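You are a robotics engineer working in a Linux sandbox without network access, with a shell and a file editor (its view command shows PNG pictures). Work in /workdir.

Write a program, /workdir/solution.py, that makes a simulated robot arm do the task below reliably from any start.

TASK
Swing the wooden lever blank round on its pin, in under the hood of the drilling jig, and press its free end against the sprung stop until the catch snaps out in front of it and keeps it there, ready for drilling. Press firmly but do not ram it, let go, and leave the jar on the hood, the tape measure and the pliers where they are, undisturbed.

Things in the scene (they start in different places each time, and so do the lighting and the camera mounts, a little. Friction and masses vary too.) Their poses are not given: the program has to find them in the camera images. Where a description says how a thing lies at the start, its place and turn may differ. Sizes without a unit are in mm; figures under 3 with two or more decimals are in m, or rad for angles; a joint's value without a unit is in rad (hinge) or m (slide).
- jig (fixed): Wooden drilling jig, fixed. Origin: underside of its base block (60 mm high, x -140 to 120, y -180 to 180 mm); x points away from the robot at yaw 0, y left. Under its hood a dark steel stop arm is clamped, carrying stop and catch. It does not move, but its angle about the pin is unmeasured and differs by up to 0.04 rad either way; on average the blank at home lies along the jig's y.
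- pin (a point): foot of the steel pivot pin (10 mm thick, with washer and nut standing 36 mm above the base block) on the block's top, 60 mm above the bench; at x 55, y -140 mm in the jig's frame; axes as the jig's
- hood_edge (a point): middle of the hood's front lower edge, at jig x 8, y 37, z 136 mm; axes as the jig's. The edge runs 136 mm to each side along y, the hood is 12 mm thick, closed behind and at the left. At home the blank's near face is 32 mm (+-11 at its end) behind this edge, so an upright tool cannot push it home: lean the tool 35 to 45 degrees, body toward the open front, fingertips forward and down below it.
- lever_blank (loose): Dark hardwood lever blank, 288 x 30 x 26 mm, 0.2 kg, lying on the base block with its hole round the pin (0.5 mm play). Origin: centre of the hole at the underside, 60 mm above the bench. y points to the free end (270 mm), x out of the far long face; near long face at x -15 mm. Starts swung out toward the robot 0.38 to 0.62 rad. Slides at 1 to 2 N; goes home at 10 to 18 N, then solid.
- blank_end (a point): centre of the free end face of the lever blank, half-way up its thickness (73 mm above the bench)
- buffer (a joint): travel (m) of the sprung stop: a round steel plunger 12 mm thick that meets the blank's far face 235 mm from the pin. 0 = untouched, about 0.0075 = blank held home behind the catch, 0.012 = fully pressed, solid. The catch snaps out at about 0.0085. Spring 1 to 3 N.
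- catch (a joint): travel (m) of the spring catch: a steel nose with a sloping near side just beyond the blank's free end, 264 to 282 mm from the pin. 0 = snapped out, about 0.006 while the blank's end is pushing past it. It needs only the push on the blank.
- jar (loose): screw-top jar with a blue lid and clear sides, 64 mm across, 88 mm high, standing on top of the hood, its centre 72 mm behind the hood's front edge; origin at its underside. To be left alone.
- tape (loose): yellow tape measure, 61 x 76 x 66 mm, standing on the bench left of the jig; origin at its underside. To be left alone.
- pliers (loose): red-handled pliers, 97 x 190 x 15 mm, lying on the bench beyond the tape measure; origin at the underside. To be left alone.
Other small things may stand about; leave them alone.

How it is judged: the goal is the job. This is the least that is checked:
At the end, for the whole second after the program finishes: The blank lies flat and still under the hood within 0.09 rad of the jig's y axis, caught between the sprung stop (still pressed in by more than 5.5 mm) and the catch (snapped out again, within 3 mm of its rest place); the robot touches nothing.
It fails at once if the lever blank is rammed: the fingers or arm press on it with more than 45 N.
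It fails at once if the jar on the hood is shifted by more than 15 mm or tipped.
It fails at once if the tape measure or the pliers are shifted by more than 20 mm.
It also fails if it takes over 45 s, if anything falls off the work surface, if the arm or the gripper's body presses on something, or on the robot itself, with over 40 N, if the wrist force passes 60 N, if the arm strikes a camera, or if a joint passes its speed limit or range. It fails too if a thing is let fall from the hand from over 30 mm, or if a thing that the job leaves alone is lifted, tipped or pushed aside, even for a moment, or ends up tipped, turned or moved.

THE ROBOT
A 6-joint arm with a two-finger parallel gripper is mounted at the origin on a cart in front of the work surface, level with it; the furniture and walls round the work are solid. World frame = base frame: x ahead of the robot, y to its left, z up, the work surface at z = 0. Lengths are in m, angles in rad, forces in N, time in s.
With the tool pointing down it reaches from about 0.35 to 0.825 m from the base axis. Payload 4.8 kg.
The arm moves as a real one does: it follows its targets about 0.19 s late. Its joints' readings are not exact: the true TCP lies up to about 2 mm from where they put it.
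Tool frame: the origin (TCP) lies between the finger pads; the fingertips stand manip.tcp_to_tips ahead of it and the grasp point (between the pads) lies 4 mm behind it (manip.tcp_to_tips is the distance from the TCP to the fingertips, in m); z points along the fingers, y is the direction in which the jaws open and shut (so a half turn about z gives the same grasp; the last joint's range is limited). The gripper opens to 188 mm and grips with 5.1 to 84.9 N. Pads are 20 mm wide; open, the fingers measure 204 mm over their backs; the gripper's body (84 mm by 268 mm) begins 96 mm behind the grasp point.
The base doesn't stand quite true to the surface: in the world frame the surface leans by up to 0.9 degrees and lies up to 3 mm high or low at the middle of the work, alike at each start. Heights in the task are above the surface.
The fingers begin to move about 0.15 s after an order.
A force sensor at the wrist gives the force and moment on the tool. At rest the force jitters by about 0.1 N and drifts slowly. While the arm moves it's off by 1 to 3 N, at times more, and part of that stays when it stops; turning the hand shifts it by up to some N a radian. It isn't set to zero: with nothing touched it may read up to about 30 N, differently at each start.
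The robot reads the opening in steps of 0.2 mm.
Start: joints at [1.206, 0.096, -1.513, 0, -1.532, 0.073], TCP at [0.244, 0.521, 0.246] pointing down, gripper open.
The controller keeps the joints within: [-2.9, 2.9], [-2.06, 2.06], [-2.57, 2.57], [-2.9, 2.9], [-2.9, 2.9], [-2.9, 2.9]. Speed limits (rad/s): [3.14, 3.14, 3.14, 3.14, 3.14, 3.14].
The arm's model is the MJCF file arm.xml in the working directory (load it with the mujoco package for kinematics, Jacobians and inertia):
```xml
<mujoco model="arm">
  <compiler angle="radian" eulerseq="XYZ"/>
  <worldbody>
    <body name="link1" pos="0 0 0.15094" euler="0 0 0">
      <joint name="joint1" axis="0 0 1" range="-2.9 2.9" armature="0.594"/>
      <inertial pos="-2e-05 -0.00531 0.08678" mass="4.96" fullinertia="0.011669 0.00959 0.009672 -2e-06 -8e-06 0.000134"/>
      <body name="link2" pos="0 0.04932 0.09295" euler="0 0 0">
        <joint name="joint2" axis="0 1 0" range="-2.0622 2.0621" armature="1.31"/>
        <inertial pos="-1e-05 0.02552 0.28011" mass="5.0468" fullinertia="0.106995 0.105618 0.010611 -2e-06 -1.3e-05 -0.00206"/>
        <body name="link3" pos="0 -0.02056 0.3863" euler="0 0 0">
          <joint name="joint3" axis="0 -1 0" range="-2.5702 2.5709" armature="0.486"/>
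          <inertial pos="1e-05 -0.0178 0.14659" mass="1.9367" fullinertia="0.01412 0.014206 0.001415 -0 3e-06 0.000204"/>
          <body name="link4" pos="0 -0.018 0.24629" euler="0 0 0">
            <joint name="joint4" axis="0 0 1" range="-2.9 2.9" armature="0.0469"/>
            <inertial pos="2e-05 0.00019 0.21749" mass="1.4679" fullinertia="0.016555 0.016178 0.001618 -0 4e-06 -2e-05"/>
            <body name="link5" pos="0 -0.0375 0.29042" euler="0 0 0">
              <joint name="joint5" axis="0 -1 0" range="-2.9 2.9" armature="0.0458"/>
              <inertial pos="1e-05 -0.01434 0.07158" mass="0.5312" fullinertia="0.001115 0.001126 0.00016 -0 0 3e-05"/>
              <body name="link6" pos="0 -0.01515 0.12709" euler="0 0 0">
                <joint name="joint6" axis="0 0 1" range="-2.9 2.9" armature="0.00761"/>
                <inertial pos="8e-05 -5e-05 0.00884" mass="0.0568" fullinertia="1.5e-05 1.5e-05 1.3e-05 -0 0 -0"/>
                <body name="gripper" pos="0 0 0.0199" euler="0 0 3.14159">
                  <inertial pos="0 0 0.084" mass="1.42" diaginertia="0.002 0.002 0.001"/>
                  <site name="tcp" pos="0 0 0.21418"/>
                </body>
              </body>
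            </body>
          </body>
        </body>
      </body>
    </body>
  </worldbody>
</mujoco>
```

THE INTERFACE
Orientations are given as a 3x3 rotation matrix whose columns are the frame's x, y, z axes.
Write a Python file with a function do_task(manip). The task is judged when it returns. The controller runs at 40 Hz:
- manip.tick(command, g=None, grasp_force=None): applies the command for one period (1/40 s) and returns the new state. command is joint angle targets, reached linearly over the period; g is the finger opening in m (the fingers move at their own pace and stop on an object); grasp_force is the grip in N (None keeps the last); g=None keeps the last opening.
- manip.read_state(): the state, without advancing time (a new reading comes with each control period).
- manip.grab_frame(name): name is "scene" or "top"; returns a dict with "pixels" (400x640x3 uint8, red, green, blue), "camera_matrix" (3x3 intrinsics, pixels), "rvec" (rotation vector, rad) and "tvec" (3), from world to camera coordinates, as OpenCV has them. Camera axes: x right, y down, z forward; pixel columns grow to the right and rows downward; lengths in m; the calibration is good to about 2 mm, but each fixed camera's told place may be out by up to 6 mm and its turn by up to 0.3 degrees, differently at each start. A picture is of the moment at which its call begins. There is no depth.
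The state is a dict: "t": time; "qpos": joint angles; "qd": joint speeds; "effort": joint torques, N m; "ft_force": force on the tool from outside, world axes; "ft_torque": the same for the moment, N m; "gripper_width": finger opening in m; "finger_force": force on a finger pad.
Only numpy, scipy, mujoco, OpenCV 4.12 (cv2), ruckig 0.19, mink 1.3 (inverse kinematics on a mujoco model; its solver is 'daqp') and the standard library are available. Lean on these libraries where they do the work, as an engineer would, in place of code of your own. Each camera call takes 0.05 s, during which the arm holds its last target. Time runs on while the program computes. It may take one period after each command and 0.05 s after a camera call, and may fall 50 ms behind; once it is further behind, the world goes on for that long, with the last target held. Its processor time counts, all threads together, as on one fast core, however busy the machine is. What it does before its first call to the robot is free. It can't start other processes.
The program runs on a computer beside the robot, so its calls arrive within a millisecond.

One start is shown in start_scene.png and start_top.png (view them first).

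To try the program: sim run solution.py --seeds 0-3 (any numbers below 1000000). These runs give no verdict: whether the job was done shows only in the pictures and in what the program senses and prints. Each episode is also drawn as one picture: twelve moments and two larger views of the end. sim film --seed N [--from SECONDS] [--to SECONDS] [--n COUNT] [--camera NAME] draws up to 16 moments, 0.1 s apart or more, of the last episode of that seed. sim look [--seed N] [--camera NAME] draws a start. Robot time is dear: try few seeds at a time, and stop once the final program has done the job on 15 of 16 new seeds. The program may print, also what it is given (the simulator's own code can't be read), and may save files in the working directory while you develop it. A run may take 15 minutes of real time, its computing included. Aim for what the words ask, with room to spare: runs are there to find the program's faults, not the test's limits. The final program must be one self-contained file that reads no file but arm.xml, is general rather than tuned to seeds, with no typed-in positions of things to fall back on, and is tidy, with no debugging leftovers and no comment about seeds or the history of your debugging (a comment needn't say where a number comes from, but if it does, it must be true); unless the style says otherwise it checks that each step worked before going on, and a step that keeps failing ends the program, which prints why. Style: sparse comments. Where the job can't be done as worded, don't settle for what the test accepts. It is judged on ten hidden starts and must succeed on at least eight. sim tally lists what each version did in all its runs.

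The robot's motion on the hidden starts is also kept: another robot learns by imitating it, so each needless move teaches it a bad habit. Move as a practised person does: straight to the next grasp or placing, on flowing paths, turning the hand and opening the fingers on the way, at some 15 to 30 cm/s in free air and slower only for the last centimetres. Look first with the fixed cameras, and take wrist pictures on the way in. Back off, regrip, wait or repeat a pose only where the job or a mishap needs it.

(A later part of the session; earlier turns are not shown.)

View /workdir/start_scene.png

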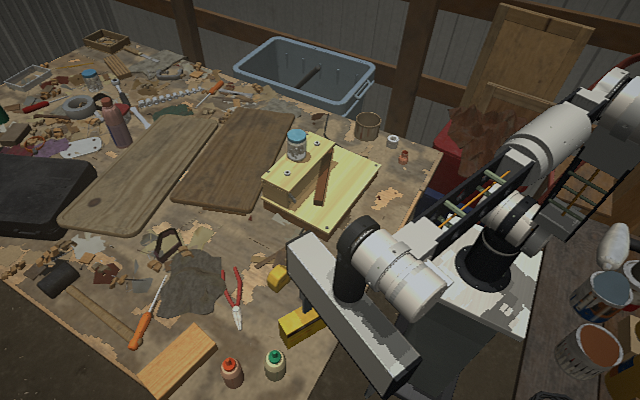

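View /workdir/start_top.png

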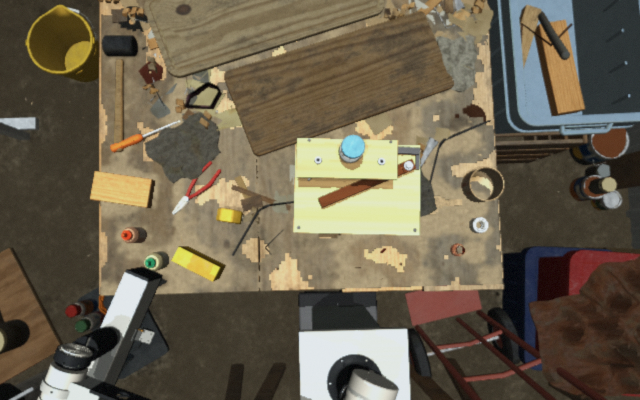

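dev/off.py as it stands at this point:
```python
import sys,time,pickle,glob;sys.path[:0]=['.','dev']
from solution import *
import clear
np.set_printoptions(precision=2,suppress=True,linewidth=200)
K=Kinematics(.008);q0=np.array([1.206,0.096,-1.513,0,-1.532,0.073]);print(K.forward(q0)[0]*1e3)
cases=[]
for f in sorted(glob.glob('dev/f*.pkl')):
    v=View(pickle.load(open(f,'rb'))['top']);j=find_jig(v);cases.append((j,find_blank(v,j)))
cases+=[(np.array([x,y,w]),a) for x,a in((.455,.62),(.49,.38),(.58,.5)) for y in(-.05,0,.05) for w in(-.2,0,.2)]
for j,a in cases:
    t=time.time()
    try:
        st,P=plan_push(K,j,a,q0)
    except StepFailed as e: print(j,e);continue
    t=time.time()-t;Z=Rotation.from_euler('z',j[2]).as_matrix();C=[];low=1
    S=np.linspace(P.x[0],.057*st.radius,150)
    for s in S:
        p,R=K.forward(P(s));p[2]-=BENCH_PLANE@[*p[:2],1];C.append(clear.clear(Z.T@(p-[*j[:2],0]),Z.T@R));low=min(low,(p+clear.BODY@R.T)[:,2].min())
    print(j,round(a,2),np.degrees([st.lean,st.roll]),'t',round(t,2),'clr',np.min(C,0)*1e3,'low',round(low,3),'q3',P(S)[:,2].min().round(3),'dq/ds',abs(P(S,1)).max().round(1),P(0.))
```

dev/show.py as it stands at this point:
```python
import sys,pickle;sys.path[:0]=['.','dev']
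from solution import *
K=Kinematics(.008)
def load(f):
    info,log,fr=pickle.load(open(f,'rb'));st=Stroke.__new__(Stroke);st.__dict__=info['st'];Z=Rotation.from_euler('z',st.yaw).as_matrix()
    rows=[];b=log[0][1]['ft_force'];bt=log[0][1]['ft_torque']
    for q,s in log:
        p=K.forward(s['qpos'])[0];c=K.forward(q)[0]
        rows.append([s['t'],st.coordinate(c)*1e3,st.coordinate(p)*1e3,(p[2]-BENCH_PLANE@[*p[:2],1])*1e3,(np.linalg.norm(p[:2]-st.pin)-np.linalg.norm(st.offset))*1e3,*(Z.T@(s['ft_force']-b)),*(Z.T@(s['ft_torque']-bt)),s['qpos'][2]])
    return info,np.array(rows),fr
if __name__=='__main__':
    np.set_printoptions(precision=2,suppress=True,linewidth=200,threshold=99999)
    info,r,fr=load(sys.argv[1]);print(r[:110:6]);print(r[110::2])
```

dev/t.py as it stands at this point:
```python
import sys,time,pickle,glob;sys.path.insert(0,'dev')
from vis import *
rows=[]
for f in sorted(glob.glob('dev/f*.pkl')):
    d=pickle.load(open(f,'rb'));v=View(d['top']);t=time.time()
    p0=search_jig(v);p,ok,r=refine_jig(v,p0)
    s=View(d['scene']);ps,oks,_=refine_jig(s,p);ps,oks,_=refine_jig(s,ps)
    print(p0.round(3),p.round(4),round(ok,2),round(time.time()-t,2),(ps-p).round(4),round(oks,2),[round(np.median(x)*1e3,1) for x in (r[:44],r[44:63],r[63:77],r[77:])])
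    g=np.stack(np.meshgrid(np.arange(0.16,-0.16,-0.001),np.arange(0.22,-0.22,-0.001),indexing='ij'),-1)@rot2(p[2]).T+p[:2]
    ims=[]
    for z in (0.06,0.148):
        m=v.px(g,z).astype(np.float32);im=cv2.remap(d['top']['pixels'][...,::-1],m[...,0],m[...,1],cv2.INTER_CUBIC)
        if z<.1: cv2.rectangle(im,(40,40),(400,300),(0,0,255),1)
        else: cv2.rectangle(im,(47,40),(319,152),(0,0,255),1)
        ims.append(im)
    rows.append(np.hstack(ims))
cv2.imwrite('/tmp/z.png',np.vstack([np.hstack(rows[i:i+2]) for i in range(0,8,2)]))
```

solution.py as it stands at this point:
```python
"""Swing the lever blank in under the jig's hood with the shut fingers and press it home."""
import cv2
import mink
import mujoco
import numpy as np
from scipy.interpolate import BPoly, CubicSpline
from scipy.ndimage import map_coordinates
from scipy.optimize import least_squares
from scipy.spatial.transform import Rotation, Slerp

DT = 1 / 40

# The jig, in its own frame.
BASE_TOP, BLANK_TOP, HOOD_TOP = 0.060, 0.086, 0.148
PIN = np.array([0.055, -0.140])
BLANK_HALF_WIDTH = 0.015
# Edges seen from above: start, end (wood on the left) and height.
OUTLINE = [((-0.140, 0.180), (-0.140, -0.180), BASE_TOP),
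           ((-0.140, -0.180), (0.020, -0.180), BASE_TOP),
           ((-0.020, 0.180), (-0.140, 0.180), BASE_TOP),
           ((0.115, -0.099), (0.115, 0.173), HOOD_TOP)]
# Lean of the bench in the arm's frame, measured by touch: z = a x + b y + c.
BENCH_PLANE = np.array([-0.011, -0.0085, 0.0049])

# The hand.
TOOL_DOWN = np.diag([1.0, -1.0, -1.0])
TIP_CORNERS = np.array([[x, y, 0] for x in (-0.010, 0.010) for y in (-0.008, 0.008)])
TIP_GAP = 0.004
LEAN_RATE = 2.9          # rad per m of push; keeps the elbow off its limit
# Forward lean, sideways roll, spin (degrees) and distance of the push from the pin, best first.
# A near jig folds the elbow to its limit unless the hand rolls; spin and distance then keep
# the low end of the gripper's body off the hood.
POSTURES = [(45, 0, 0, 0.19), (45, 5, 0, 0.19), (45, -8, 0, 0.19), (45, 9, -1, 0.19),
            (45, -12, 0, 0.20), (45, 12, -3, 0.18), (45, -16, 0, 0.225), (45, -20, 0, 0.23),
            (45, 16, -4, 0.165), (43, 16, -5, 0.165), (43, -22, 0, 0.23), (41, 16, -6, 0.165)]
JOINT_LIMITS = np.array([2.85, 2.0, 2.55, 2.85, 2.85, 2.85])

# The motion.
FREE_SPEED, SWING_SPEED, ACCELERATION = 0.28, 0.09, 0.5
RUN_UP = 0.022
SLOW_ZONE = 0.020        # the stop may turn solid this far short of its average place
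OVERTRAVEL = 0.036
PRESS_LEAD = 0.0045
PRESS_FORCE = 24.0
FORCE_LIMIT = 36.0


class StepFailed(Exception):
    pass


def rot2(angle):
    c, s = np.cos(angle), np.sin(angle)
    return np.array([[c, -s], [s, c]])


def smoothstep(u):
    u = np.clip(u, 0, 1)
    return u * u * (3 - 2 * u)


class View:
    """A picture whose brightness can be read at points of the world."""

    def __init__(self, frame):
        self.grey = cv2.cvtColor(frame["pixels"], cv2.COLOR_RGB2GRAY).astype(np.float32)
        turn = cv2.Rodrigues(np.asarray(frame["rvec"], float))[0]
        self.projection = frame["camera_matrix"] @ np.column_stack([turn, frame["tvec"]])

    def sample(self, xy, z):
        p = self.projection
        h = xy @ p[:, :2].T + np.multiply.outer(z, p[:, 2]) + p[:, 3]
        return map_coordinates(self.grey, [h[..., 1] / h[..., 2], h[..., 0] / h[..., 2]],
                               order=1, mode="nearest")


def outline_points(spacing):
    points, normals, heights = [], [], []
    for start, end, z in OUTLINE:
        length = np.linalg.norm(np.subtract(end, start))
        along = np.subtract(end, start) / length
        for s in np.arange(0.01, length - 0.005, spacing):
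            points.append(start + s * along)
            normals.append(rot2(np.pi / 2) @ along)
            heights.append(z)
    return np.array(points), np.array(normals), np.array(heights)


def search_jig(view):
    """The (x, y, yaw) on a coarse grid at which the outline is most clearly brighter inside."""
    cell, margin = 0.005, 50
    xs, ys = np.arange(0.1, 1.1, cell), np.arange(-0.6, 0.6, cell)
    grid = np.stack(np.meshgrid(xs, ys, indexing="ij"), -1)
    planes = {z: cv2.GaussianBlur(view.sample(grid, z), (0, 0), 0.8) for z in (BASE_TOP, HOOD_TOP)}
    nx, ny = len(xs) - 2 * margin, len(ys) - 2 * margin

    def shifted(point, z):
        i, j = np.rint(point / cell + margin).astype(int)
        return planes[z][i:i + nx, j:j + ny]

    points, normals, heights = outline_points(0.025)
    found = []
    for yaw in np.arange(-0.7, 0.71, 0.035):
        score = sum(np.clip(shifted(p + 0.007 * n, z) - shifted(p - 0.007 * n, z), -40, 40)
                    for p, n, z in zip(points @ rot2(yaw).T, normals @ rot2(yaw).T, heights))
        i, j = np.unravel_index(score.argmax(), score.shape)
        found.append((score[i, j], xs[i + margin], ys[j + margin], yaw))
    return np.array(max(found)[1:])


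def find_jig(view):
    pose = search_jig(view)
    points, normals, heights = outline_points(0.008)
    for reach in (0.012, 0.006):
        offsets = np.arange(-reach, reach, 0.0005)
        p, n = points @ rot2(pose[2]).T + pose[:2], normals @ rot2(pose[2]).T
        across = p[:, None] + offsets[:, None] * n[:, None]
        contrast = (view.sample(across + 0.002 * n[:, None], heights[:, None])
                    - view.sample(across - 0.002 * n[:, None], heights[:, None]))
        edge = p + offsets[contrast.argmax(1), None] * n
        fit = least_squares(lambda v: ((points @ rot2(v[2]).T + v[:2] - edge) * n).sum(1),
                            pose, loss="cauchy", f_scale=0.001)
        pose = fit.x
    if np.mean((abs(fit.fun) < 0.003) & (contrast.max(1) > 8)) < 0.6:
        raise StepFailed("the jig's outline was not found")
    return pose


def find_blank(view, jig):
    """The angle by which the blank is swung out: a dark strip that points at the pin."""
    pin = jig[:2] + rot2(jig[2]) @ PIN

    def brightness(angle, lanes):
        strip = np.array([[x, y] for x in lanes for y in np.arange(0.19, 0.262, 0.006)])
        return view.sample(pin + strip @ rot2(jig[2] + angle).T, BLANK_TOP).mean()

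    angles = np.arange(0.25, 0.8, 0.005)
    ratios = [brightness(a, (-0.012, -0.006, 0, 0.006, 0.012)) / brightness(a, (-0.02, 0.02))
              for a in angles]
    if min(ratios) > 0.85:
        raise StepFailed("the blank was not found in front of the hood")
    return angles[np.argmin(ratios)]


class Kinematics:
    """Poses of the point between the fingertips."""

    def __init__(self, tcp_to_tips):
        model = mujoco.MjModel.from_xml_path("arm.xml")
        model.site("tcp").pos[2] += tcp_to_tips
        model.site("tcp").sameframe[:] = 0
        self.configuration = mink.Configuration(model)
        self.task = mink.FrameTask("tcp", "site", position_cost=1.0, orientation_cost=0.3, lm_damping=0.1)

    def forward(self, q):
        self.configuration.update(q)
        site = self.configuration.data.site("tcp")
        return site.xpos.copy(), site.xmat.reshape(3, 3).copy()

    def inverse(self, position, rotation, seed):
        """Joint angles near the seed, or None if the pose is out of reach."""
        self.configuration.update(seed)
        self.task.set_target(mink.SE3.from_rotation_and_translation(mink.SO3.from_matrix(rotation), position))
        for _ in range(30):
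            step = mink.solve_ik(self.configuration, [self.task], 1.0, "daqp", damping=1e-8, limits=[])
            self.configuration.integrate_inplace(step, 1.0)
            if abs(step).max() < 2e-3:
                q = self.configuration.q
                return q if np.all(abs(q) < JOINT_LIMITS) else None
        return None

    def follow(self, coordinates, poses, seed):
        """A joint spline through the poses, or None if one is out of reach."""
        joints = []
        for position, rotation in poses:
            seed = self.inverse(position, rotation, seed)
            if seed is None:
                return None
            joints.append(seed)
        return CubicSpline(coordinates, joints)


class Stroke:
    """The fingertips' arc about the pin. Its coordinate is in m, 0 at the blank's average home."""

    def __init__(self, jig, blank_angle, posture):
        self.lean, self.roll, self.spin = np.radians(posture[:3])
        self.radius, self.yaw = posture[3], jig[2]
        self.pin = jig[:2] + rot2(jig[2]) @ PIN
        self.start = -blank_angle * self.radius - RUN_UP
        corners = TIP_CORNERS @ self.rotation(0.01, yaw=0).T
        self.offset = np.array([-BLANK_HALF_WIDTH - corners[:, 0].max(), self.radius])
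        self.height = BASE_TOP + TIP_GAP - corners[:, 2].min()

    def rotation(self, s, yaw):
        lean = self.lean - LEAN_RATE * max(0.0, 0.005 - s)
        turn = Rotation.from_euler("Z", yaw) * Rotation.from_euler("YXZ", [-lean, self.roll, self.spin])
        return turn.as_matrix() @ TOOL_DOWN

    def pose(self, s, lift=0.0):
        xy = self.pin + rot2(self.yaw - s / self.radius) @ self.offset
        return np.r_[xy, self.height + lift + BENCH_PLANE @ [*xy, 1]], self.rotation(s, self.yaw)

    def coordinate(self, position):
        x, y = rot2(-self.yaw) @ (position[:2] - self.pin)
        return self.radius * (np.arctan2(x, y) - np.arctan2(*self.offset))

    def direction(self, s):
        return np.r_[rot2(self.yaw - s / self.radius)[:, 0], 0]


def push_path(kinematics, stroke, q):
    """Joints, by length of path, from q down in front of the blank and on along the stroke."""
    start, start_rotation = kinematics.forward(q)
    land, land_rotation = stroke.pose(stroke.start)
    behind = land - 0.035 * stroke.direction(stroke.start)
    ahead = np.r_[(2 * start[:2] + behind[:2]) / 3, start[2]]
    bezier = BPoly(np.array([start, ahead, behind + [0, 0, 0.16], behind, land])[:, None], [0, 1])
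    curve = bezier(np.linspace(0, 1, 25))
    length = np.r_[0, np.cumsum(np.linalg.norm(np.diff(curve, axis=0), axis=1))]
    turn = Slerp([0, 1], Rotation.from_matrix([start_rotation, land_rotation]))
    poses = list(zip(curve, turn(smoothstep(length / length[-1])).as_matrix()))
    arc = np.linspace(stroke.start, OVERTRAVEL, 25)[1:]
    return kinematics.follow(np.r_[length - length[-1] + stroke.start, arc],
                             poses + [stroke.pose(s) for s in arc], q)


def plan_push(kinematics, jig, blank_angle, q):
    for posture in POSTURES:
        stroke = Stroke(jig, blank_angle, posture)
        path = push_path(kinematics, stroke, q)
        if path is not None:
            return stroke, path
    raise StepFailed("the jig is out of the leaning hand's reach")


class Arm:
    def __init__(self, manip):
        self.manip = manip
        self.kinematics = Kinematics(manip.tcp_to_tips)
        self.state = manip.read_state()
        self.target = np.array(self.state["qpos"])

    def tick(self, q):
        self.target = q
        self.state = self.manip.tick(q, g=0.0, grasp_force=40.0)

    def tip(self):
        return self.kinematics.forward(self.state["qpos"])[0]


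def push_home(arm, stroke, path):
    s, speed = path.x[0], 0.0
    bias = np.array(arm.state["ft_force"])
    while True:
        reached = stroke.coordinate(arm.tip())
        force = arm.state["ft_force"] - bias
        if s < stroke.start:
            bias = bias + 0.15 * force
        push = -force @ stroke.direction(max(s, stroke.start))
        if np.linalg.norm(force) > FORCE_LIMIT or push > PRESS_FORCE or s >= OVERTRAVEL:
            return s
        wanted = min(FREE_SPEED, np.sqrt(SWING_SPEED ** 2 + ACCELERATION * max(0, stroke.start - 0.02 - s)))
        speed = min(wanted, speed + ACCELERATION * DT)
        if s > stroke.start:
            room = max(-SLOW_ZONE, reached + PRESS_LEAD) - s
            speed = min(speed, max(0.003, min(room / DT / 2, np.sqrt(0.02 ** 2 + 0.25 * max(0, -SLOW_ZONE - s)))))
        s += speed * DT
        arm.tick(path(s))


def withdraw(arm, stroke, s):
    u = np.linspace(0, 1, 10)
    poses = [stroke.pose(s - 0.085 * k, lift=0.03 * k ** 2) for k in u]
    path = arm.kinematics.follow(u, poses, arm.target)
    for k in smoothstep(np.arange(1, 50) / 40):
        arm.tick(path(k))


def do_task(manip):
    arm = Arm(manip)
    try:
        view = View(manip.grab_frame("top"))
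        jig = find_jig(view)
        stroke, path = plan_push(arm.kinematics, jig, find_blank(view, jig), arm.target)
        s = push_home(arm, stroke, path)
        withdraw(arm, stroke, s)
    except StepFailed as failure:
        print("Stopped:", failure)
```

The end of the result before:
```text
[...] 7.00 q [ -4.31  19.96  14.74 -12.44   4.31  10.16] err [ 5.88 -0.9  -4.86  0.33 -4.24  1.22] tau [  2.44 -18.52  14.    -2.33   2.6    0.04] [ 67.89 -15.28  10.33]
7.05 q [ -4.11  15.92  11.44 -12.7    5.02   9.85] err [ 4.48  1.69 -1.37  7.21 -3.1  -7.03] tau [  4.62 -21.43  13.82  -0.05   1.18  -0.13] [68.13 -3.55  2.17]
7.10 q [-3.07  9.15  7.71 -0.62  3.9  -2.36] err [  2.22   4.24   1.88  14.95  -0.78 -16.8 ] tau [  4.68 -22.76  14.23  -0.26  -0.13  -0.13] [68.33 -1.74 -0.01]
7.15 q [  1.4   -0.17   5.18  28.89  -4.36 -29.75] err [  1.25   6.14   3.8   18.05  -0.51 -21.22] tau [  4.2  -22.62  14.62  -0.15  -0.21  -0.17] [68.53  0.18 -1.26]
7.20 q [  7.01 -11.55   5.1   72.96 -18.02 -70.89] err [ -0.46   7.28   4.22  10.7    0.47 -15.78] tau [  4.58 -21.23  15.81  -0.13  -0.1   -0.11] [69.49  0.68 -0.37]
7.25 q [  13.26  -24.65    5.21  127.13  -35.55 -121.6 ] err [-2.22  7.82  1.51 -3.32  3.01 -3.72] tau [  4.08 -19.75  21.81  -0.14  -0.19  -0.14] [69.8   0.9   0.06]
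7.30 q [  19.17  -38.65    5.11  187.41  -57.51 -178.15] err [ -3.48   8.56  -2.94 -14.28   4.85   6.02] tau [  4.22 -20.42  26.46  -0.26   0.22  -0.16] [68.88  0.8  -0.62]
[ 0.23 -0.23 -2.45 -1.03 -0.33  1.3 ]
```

```bash
cd /workdir; python - <<'E'
s=open('solution.py').read()
a=s.index('def push_home');b=s.index('def do_task')
s=s[:a]+'''def swing_in(arm, stroke, path):
    """Come down in front of the blank and sweep it to where the stop may begin to be solid."""
    s, speed = path.x[0], 0.0
    while s < SLOW_FROM:
        speed = min(FREE_SPEED, speed + ACCELERATION * DT,
                    np.sqrt(SWING_SPEED ** 2 + ACCELERATION * max(0, stroke.start - 0.02 - s)),
                    np.sqrt(PRESS_SPEED ** 2 + 0.4 * ACCELERATION * (SLOW_FROM - s)))
        s += speed * DT
        arm.tick(path(s))
        if np.linalg.norm(arm.force()) > BUMP_FORCE:
            return s, False
        if s < stroke.start:
            arm.bias += 0.15 * arm.force()
    return s, True


def press(arm, stroke, path, s):
    """Press on until it is solid, counting the force that the arm's lag has yet to deliver."""
    sent = deque(s - PRESS_SPEED * DT * np.arange(LAG_TICKS)[::-1], maxlen=LAG_TICKS)
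    for _ in range(int(PRESS_TIME / DT)):
        force = arm.force()
        push = -force @ stroke.direction(s)
        if push > PRESS_FORCE:
            return s, True
        if np.linalg.norm(force) > FORCE_LIMIT or s >= OVERTRAVEL:
            break
        room = (PRESS_FORCE + 4 - push) / STIFFNESS - (s - sent[0])
        s += np.clip(0.5 * room, -PRESS_SPEED * DT, PRESS_SPEED * DT)
        sent.append(s)
        arm.tick(path(s))
    return s, False


def withdraw(arm, stroke, s):
    u = np.linspace(0, 1, 10)
    poses = [stroke.pose(s - 0.085 * k, lift=0.03 * k) for k in u]
    path = arm.kinematics.follow(u, poses, arm.target)
    for k in smoothstep(np.arange(1, 44) / 36):
        arm.tick(path(k))


'''+s[b:]
s=s.replace('''        s = push_home(arm, stroke, path)
''','''        s, ok = swing_in(arm, stroke, path)
        s, ok = press(arm, stroke, path, s)
        print(ok)
''')
a=s.index('SLOW_ZONE =');b=s.index('class StepFailed')
s=s[:a]+'''PRESS_SPEED = 0.012
SLOW_FROM, OVERTRAVEL = -0.016, 0.028
LAG_TICKS = 8
STIFFNESS = 11000.0
BUMP_FORCE, PRESS_FORCE, FORCE_LIMIT = 15.0, 21.0, 35.0
PRESS_TIME = 10.0


'''+s[b:]
s=s.replace("LEAN_RATE * max(0.0, 0.005 - s)","LEAN_RATE * (0.008 - s)").replace("TIP_GAP = 0.004","TIP_GAP = 0.005")
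s=s.replace("import cv2","from collections import deque\n\nimport cv2")
s=s.replace('''["qpos"])

    def tick''','''["qpos"])
        self.bias = np.array(self.state["ft_force"])

    def force(self):
        return self.state["ft_force"] - self.bias

    def tick''')
open('solution.py','w').write(s)
E
python dev/off.py | cut -c1-110
cat > dev/probe.txt <<'E'

_wd=withdraw
def withdraw(arm,stroke,s):
    _info['n']=len(arm.manip.log)
    u=np.linspace(-.02,0.001,8)+s;P=arm.kinematics.follow(u,[stroke.pose(x,lift=0.001) for x in u],arm.target)
    for k in smoothstep(np.arange(1,30)/24): arm.tick(P(s-.02*k))
    _info['n2']=len(arm.manip.log)
    x=s-.02
    while x<s and -arm.force()@stroke.direction(x)<11:
        x+=.006*DT;arm.tick(P(x))
    _info['n3']=len(arm.manip.log)
    _wd(arm,stroke,x)
E
cat solution.py dev/wrap.txt dev/probe.txt > dev/probed.py; rm dev/log_*; sim run dev/probed.py --seeds 0-2
cat > dev/plot.py <<'E'
import sys,glob;sys.path[:0]=['.','dev']
from show import *
ims=[]
for f in sys.argv[1:]:
    info,r,fr=load(f);im=np.full((420,1000,3),255,np.uint8)
    X=lambda s:(s+70)*10;Y=lambda v:340-v*11
    for s in range(-70,31,10):cv2.line(im,(X(s),0),(X(s),420),(225,)*3);cv2.putText(im,str(s),(X(s),415),0,.4,0)
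    for v in range(-5,31,5):cv2.line(im,(0,Y(v)),(1000,Y(v)),(225,)*3);cv2.putText(im,str(v),(0,Y(v)),0,.4,0)
    i0=np.argmax(r[:,3]<80);b=r[i0-8:i0+3,5:11].mean(0);n=info.get('n',np.argmax(r[:,1]))+3
    def pl(sl,v,c,w=1):cv2.polylines(im,[np.c_[X(r[sl,2]),Y(v[sl])].astype(np.int32)],False,c,w,cv2.LINE_AA)
    sl=slice(i0,n)
    pl(sl,b[0]-r[:,5],(0,0,255),2);pl(sl,r[:,6]-b[1],(0,170,0));pl(sl,r[:,7]-b[2],(255,0,0));pl(slice(i0,None),r[:,3]-50,(0,0,0))
    if 'n2' in info: pl(slice(info['n2'],info['n3']+3),b[0]-r[:,5],(255,0,255),2)
    else: pl(slice(n,None),b[0]-r[:,5],(255,0,255),1)
    cv2.putText(im,f+' roll %d r %.3f'%(np.degrees(info['st']['roll']),info['st']['radius']),(40,20),0,.6,0);ims.append(im)
if len(ims)%2:ims.append(im*0)
cv2.imwrite('/tmp/z.png',np.vstack([np.hstack(ims[i:i+2]) for i in range(0,len(ims),2)]))
E
python dev/plot.py dev/log_*
```

View /tmp/z.png

```text
[243.76 520.88 238.74]
[ 0.49  0.05 -0.17] 0.4 [45. -8.] t 0.03 clr [ 4.42 14.44 59.77] low 0.104 q3 -2.509 dq/ds 7.1 [ 0.62 -0.32 -2
[ 0.47 -0.01  0.03] 0.42 [45. 16.] t 0.08 clr [ 4.03  7.64 57.57] low 0.096 q3 -2.531 dq/ds 7.1 [-0.26 -0.57 -
[ 0.56 -0.01  0.18] 0.48 [45.  0.] t 0.02 clr [ 4.44 20.48 62.93] low 0.106 q3 -2.432 dq/ds 5.0 [ 0.13 -0.34 -
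[ 0.52 -0.04 -0.2 ] 0.56 [45. -8.] t 0.04 clr [ 4.42 14.44 59.77] low 0.104 q3 -2.516 dq/ds 9.3 [ 0.35 -0.33 -
[ 0.57 -0.02 -0.17] 0.43 [45.  0.] t 0.02 clr [ 4.44 20.48 62.93] low 0.106 q3 -2.458 dq/ds 15.2 [ 0.24 -0.26 
[ 0.55 -0.05 -0.05] 0.47 [45.  0.] t 0.02 clr [ 4.44 20.48 62.93] low 0.106 q3 -2.515 dq/ds 14.3 [ 0.14 -0.37 
[ 0.56  0.02 -0.09] 0.4 [45.  0.] t 0.01 clr [ 4.44 20.48 62.93] low 0.106 q3 -2.47 dq/ds 15.4 [ 0.32 -0.27 -2
[ 0.55  0.04 -0.1 ] 0.58 [45.  0.] t 0.01 clr [ 4.44 20.48 62.93] low 0.106 q3 -2.476 dq/ds 13.8 [ 0.37 -0.28 
[ 0.46 -0.05 -0.2 ] 0.62 [ 45. -16.] t 0.04 clr [ 3.42  9.43 62.99] low 0.1 q3 -2.538 dq/ds 5.9 [ 0.61 -0.34 -
[ 0.46 -0.05  0.  ] 0.62 [45. 16.] t 0.1 clr [ 4.03  7.64 57.57] low 0.096 q3 -2.534 dq/ds 6.5 [-0.39 -0.58 -2
[ 0.46 -0.05  0.2 ] 0.62 [45. 12.] t 0.04 clr [ 3.83  9.17 56.71] low 0.102 q3 -2.509 dq/ds 5.7 [-0.39 -0.55 -
[ 0.46  0.   -0.2 ] 0.62 [ 45. -16.] t 0.05 clr [ 3.42  9.43 62.99] low 0.1 q3 -2.483 dq/ds 5.3 [ 0.72 -0.24 -
[0.46 0.   0.  ] 0.62 [ 43. -22.] t 0.07 clr [ 1.1   4.89 62.61] low 0.092 q3 -2.521 dq/ds 5.1 [ 0.78 -0.3  -2
[0.46 0.   0.2 ] 0.62 [45. 16.] t 0.07 clr [ 4.03  7.64 57.57] low 0.096 q3 -2.495 dq/ds 5.7 [-0.34 -0.52 -2.5
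[ 0.46  0.05 -0.2 ] 0.62 [ 45. -12.] t 0.03 clr [ 4.14  9.35 59.58] low 0.102 q3 -2.497 dq/ds 5.6 [ 0.75 -0.28
[0.46 0.05 0.  ] 0.62 [ 45. -16.] t 0.04 clr [ 3.42  9.43 62.99] low 0.1 q3 -2.525 dq/ds 5.8 [ 0.83 -0.32 -2.5
[0.46 0.05 0.2 ] 0.62 [45. 16.] t 0.07 clr [ 4.03  7.64 57.57] low 0.096 q3 -2.543 dq/ds 6.7 [-0.16 -0.59 -2.5
[ 0.49 -0.05 -0.2 ] 0.38 [ 45. -12.] t 0.03 clr [ 4.14  9.35 59.58] low 0.102 q3 -2.545 dq/ds 7.5 [ 0.45 -0.36
[ 0.49 -0.05  0.  ] 0.38 [45.  9.] t 0.03 clr [ 4.12  9.65 56.06] low 0.104 q3 -2.55 dq/ds 7.5 [-0.08 -0.58 -2
[ 0.49 -0.05  0.2 ] 0.38 [45.  5.] t 0.02 clr [ 4.42 18.09 58.55] low 0.105 q3 -2.524 dq/ds 7.3 [-0.16 -0.56 -
[ 0.49  0.   -0.2 ] 0.38 [ 45. -12.] t 0.05 clr [ 4.14  9.35 59.58] low 0.102 q3 -2.491 dq/ds 6.5 [ 0.57 -0.28
[0.49 0.   0.  ] 0.38 [ 45. -16.] t 0.05 clr [ 3.42  9.43 62.99] low 0.1 q3 -2.538 dq/ds 6.9 [ 0.64 -0.34 -2.5
[0.49 0.   0.2 ] 0.38 [45.  9.] t 0.03 clr [ 4.12  9.65 56.06] low 0.104 q3 -2.522 dq/ds 7.6 [-0.07 -0.55 -2.5
[ 0.49  0.05 -0.2 ] 0.38 [45. -8.] t 0.02 clr [ 4.42 14.44 59.77] low 0.104 q3 -2.487 dq/ds 6.8 [ 0.63 -0.29 -
[0.49 0.05 0.  ] 0.38 [ 45. -12.] t 0.04 clr [ 4.14  9.35 59.58] low 0.102 q3 -2.544 dq/ds 7.5 [ 0.65 -0.35 -2
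[0.49 0.05 0.2 ] 0.38 [45. 12.] t 0.03 clr [ 3.83  9.17 56.71] low 0.102 q3 -2.511 dq/ds 8.0 [ 0.   -0.53 -2.5
[ 0.58 -0.05 -0.2 ] 0.5 [45.  0.] t 0.01 clr [ 4.44 20.48 62.93] low 0.106 q3 -2.426 dq/ds 16.5 [ 0.17 -0.22 -
[ 0.58 -0.05  0.  ] 0.5 [45.  0.] t 0.01 clr [ 4.44 20.48 62.93] low 0.106 q3 -2.425 dq/ds 12.3 [ 0.11 -0.27 -
[ 0.58 -0.05  0.2 ] 0.5 [45.  0.] t 0.01 clr [ 4.44 20.48 62.93] low 0.106 q3 -2.355 dq/ds 8.8 [-0.02 -0.28 -2
[ 0.58  0.   -0.2 ] 0.5 [45.  0.] t 0.01 clr [ 4.44 20.48 62.93] low 0.106 q3 -2.407 dq/ds 13.5 [ 0.29 -0.19 -
[0.58 0.   0.  ] 0.5 [45.  0.] t 0.01 clr [ 4.44 20.48 62.93] low 0.106 q3 -2.446 dq/ds 18.9 [ 0.23 -0.26 -2.4
[0.58 0.   0.2 ] 0.5 [45.  0.] t 0.01 clr [ 4.44 20.48 62.93] low 0.106 q3 -2.386 dq/ds 4.8 [ 0.13 -0.29 -2.38
[ 0.58  0.05 -0.2 ] 0.5 [45.  0.] t 0.01 clr [ 4.44 20.48 62.93] low 0.106 q3 -2.37 dq/ds 11.1 [ 0.41 -0.14 -2
[0.58 0.05 0.  ] 0.5 [45.  0.] t 0.01 clr [ 4.44 20.48 62.93] low 0.106 q3 -2.433 dq/ds 17.7 [ 0.34 -0.22 -2.4
[0.58 0.05 0.2 ] 0.5 [45.  0.] t 0.01 clr [ 4.44 20.48 62.93] low 0.106 q3 -2.415 dq/ds 8.2 [ 0.27 -0.27 -2.41
seed 0: ran (13.05 s)
  peaks (forces smoothed over 0.04 s; joint_speed as a share of its limit): {'wrist_N': 26.12, 'joint_speed': 0.28}
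  printed:
    jig [ 0.522 -0.041 -0.196] 0.56 [45. -8.] 0.19
    True
seed 1: ran (14.05 s)
  peaks (forces smoothed over 0.04 s; joint_speed as a share of its limit): {'wrist_N': 28.82, 'joint_speed': 0.24}
  printed:
    jig [ 0.563 -0.006  0.181] 0.48 [45.  0.] 0.19
    True
seed 2: ran (12.85 s)
  peaks (forces smoothed over 0.04 s; joint_speed as a share of its limit): {'wrist_N': 26.11, 'joint_speed': 0.25}
  printed:
    jig [ 0.489  0.049 -0.166] 0.4 [45. -8.] 0.19
    True
seed 0 drawn, picture: /workdir/pics/film_13_0.png
seed 1 drawn, picture: /workdir/pics/film_13_1.png
seed 2 drawn, picture: /workdir/pics/film_13_2.png
3 run
```

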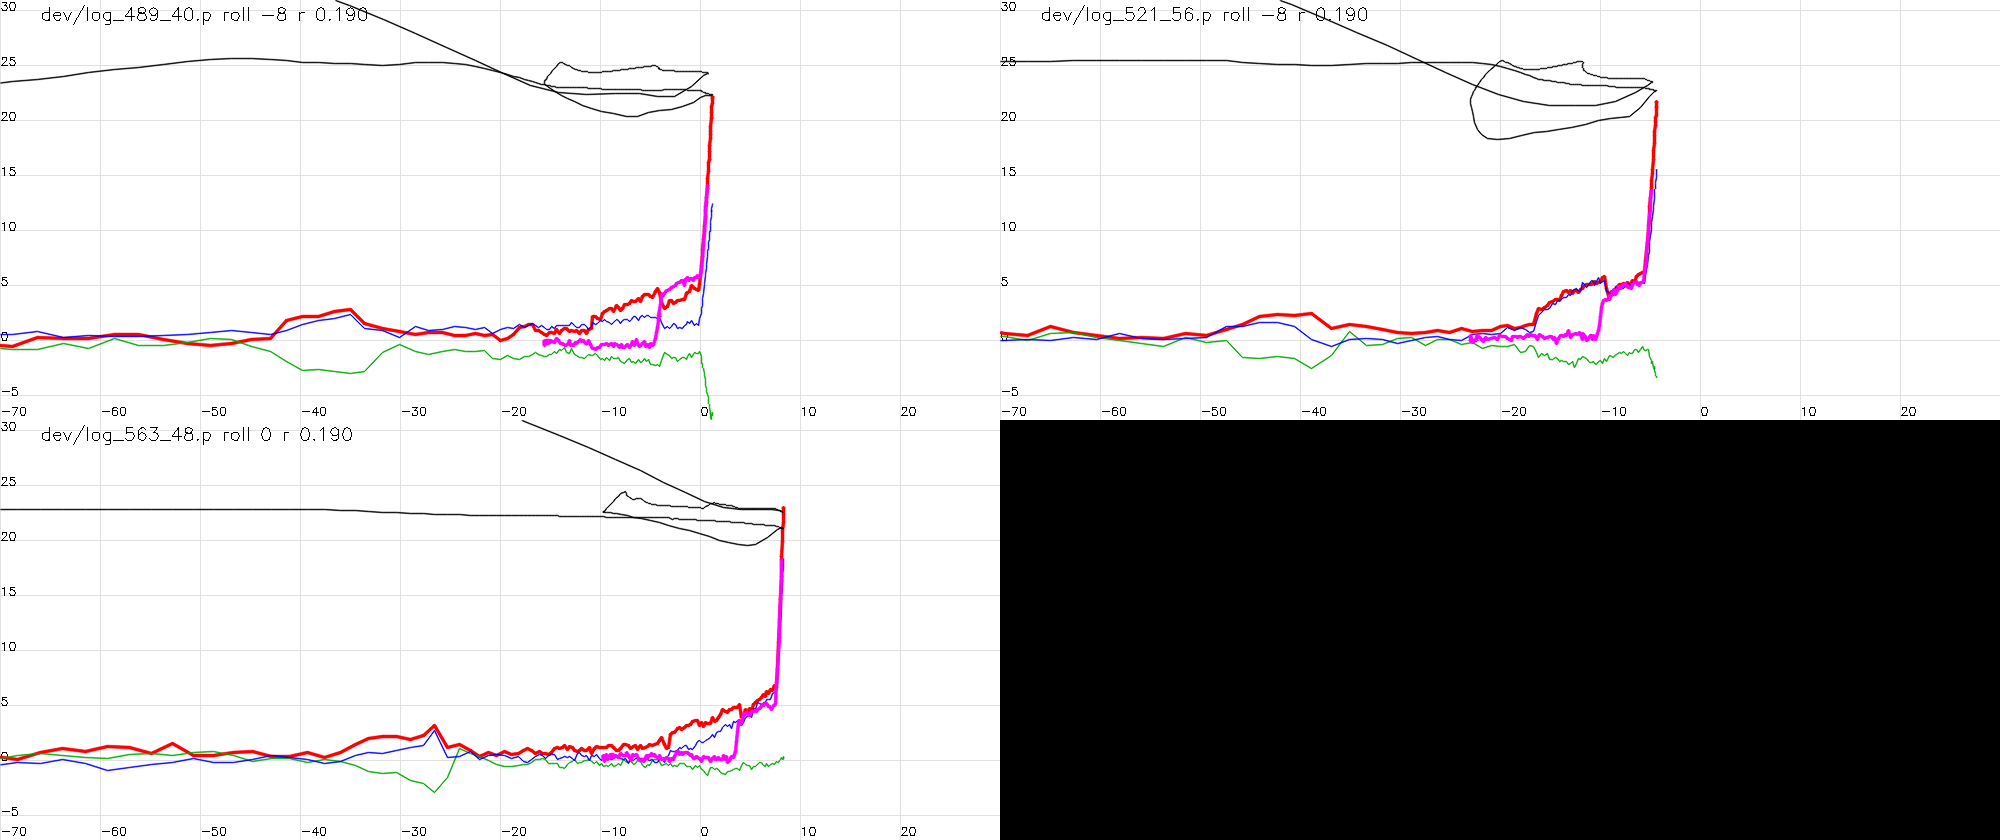

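```bash
cd /workdir; cat > dev/m2.py <<'E'
import sys,glob;sys.path[:0]=['.','dev']
from show import *
np.set_printoptions(precision=2,suppress=True,linewidth=220,threshold=99999)
for f in sorted(glob.glob('dev/log_*')):
    info,r,fr=load(f);log=pickle.load(open(f,'rb'))[1];n=info['n']
    i0=np.argmax((r[:,1]>-16)&(r[:,3]<80));print(f,'slow from',r[i0,0],'end',r[n,0])
    F=log[n][1]['ft_force']-log[i0+8][1]['ft_force'];T=log[n][1]['ft_torque']-log[i0+8][1]['ft_torque'];R=K.forward(log[n][1]['qpos'])[1]
    print('tool F',R.T@F,'T',R.T@T)
    if '521' in f: print(r[i0:n+4:2][:,[0,1,2,3,5,6,7,8,9,10]])
E
python dev/m2.py
```

View /workdir/pics/film_13_2.png

```text
dev/log_489_40.p slow from 4.075 end 6.7
tool F [ -7.31   8.65 -21.39] T [-2.   -1.5   0.07]
dev/log_521_56.p slow from 4.7 end 6.65
tool F [ -4.96   5.25 -21.22] T [-1.15 -0.97  0.04]
[[  4.7  -15.72 -19.26  74.69  -0.34  -1.87   1.46  -0.08   1.12  -0.08]
 [  4.75 -15.53 -17.99  74.34  -0.17  -2.36   1.46  -0.08   1.13  -0.08]
 [  4.8  -15.04 -17.04  74.01  -0.4   -1.8    0.96  -0.09   1.15  -0.07]
 [  4.85 -14.47 -16.38  73.76  -1.4   -2.39   1.95  -0.18   1.22  -0.2 ]
 [  4.9  -13.98 -15.87  73.64  -1.79  -2.47   2.75  -0.26   1.17  -0.26]
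 [  4.95 -13.69 -15.28  73.59  -2.16  -2.51   3.1   -0.31   1.16  -0.3 ]
 [  5.   -13.3  -14.73  73.54  -2.48  -2.99   3.56  -0.33   1.14  -0.32]
 [  5.05 -12.81 -14.28  73.43  -2.75  -2.97   3.9   -0.33   1.11  -0.32]
 [  5.1  -12.3  -13.84  73.38  -3.06  -3.08   3.97  -0.35   1.13  -0.34]
 [  5.15 -11.98 -13.39  73.32  -3.51  -3.24   4.13  -0.36   1.12  -0.35]
 [  5.2  -11.63 -12.95  73.25  -3.5   -3.36   4.36  -0.37   1.12  -0.35]
 [  5.25 -11.18 -12.53  73.22  -3.5   -3.77   4.87  -0.39   1.1   -0.38]
 [  5.3  -10.71 -12.13  73.2   -3.33  -2.96   4.73  -0.4    1.1   -0.37]
 [  5.35 -10.31 -11.72  73.18  -3.7   -2.77   5.53  -0.4    1.1   -0.41]
 [  5.4   -9.99 -11.3   73.15  -4.11  -2.9    5.03  -0.42   1.09  -0.4 ]
 [  5.45  -9.6  -10.89  73.14  -4.11  -3.27   5.66  -0.41   1.1   -0.41]
 [  5.5   -9.15 -10.51  73.14  -4.37  -3.36   5.25  -0.44   1.12  -0.41]
 [  5.55  -8.73 -10.13  73.13  -4.21  -3.18   5.98  -0.42   1.12  -0.4 ]
 [  5.6   -8.38  -9.73  73.12  -4.69  -3.36   5.6   -0.43   1.14  -0.41]
 [  5.65  -8.04  -9.32  73.1   -3.68  -3.17   4.72  -0.37   1.14  -0.33]
 [  5.7   -7.51  -8.88  73.03  -3.46  -2.73   4.4   -0.32   1.13  -0.29]
 [  5.75  -7.07  -8.5   73.    -3.53  -2.72   4.84  -0.31   1.15  -0.31]
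 [  5.8   -6.72  -8.09  72.99  -4.04  -2.37   4.83  -0.29   1.16  -0.29]
 [  5.85  -6.41  -7.68  72.98  -4.12  -2.33   4.95  -0.28   1.19  -0.28]
 [  5.9   -5.95  -7.28  72.97  -4.25  -2.64   5.38  -0.31   1.2   -0.28]
 [  5.95  -5.5   -6.91  72.97  -4.06  -2.52   5.19  -0.29   1.22  -0.31]
 [  6.    -5.12  -6.52  72.95  -4.25  -2.12   5.54  -0.29   1.24  -0.3 ]
 [  6.05  -4.81  -6.12  72.94  -5.    -2.4    5.53  -0.28   1.25  -0.3 ]
 [  6.1   -4.45  -5.74  72.93  -5.17  -1.83   5.54  -0.29   1.27  -0.33]
 [  6.15  -4.02  -5.41  72.9   -6.29  -2.22   6.14  -0.3    1.38  -0.35]
 [  6.2   -3.76  -5.18  72.84  -8.97  -2.12   7.95  -0.32   1.55  -0.37]
 [  6.25  -3.62  -5.01  72.8  -11.15  -2.79   9.2   -0.48   1.65  -0.56]
 [  6.3   -3.46  -4.87  72.77 -12.89  -3.17  10.33  -0.56   1.74  -0.66]
 [  6.35  -3.21  -4.76  72.75 -14.12  -3.2   11.51  -0.64   1.8   -0.76]
 [  6.4   -3.    -4.67  72.73 -15.43  -3.75  12.11  -0.7    1.88  -0.84]
 [  6.45  -2.94  -4.58  72.72 -16.86  -3.83  13.1   -0.8    1.93  -0.94]
 [  6.5   -2.91  -4.5   72.69 -17.99  -4.    14.01  -0.86   2.01  -1.  ]
 [  6.55  -2.79  -4.44  72.68 -18.86  -4.46  14.54  -0.9    2.06  -1.06]
 [  6.6   -2.65  -4.4   72.67 -19.47  -4.59  15.04  -0.95   2.11  -1.13]
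 [  6.65  -2.7   -4.35  72.67 -20.26  -4.66  15.24  -0.98   2.13  -1.19]
 [  6.7   -3.46  -4.32  72.66 -20.62  -4.59  15.66  -1.     2.15  -1.2 ]]
dev/log_563_48.p slow from 4.575 end 7.625
tool F [ -2.86  -0.28 -27.48] T [ 0.03 -0.37  0.01]
```

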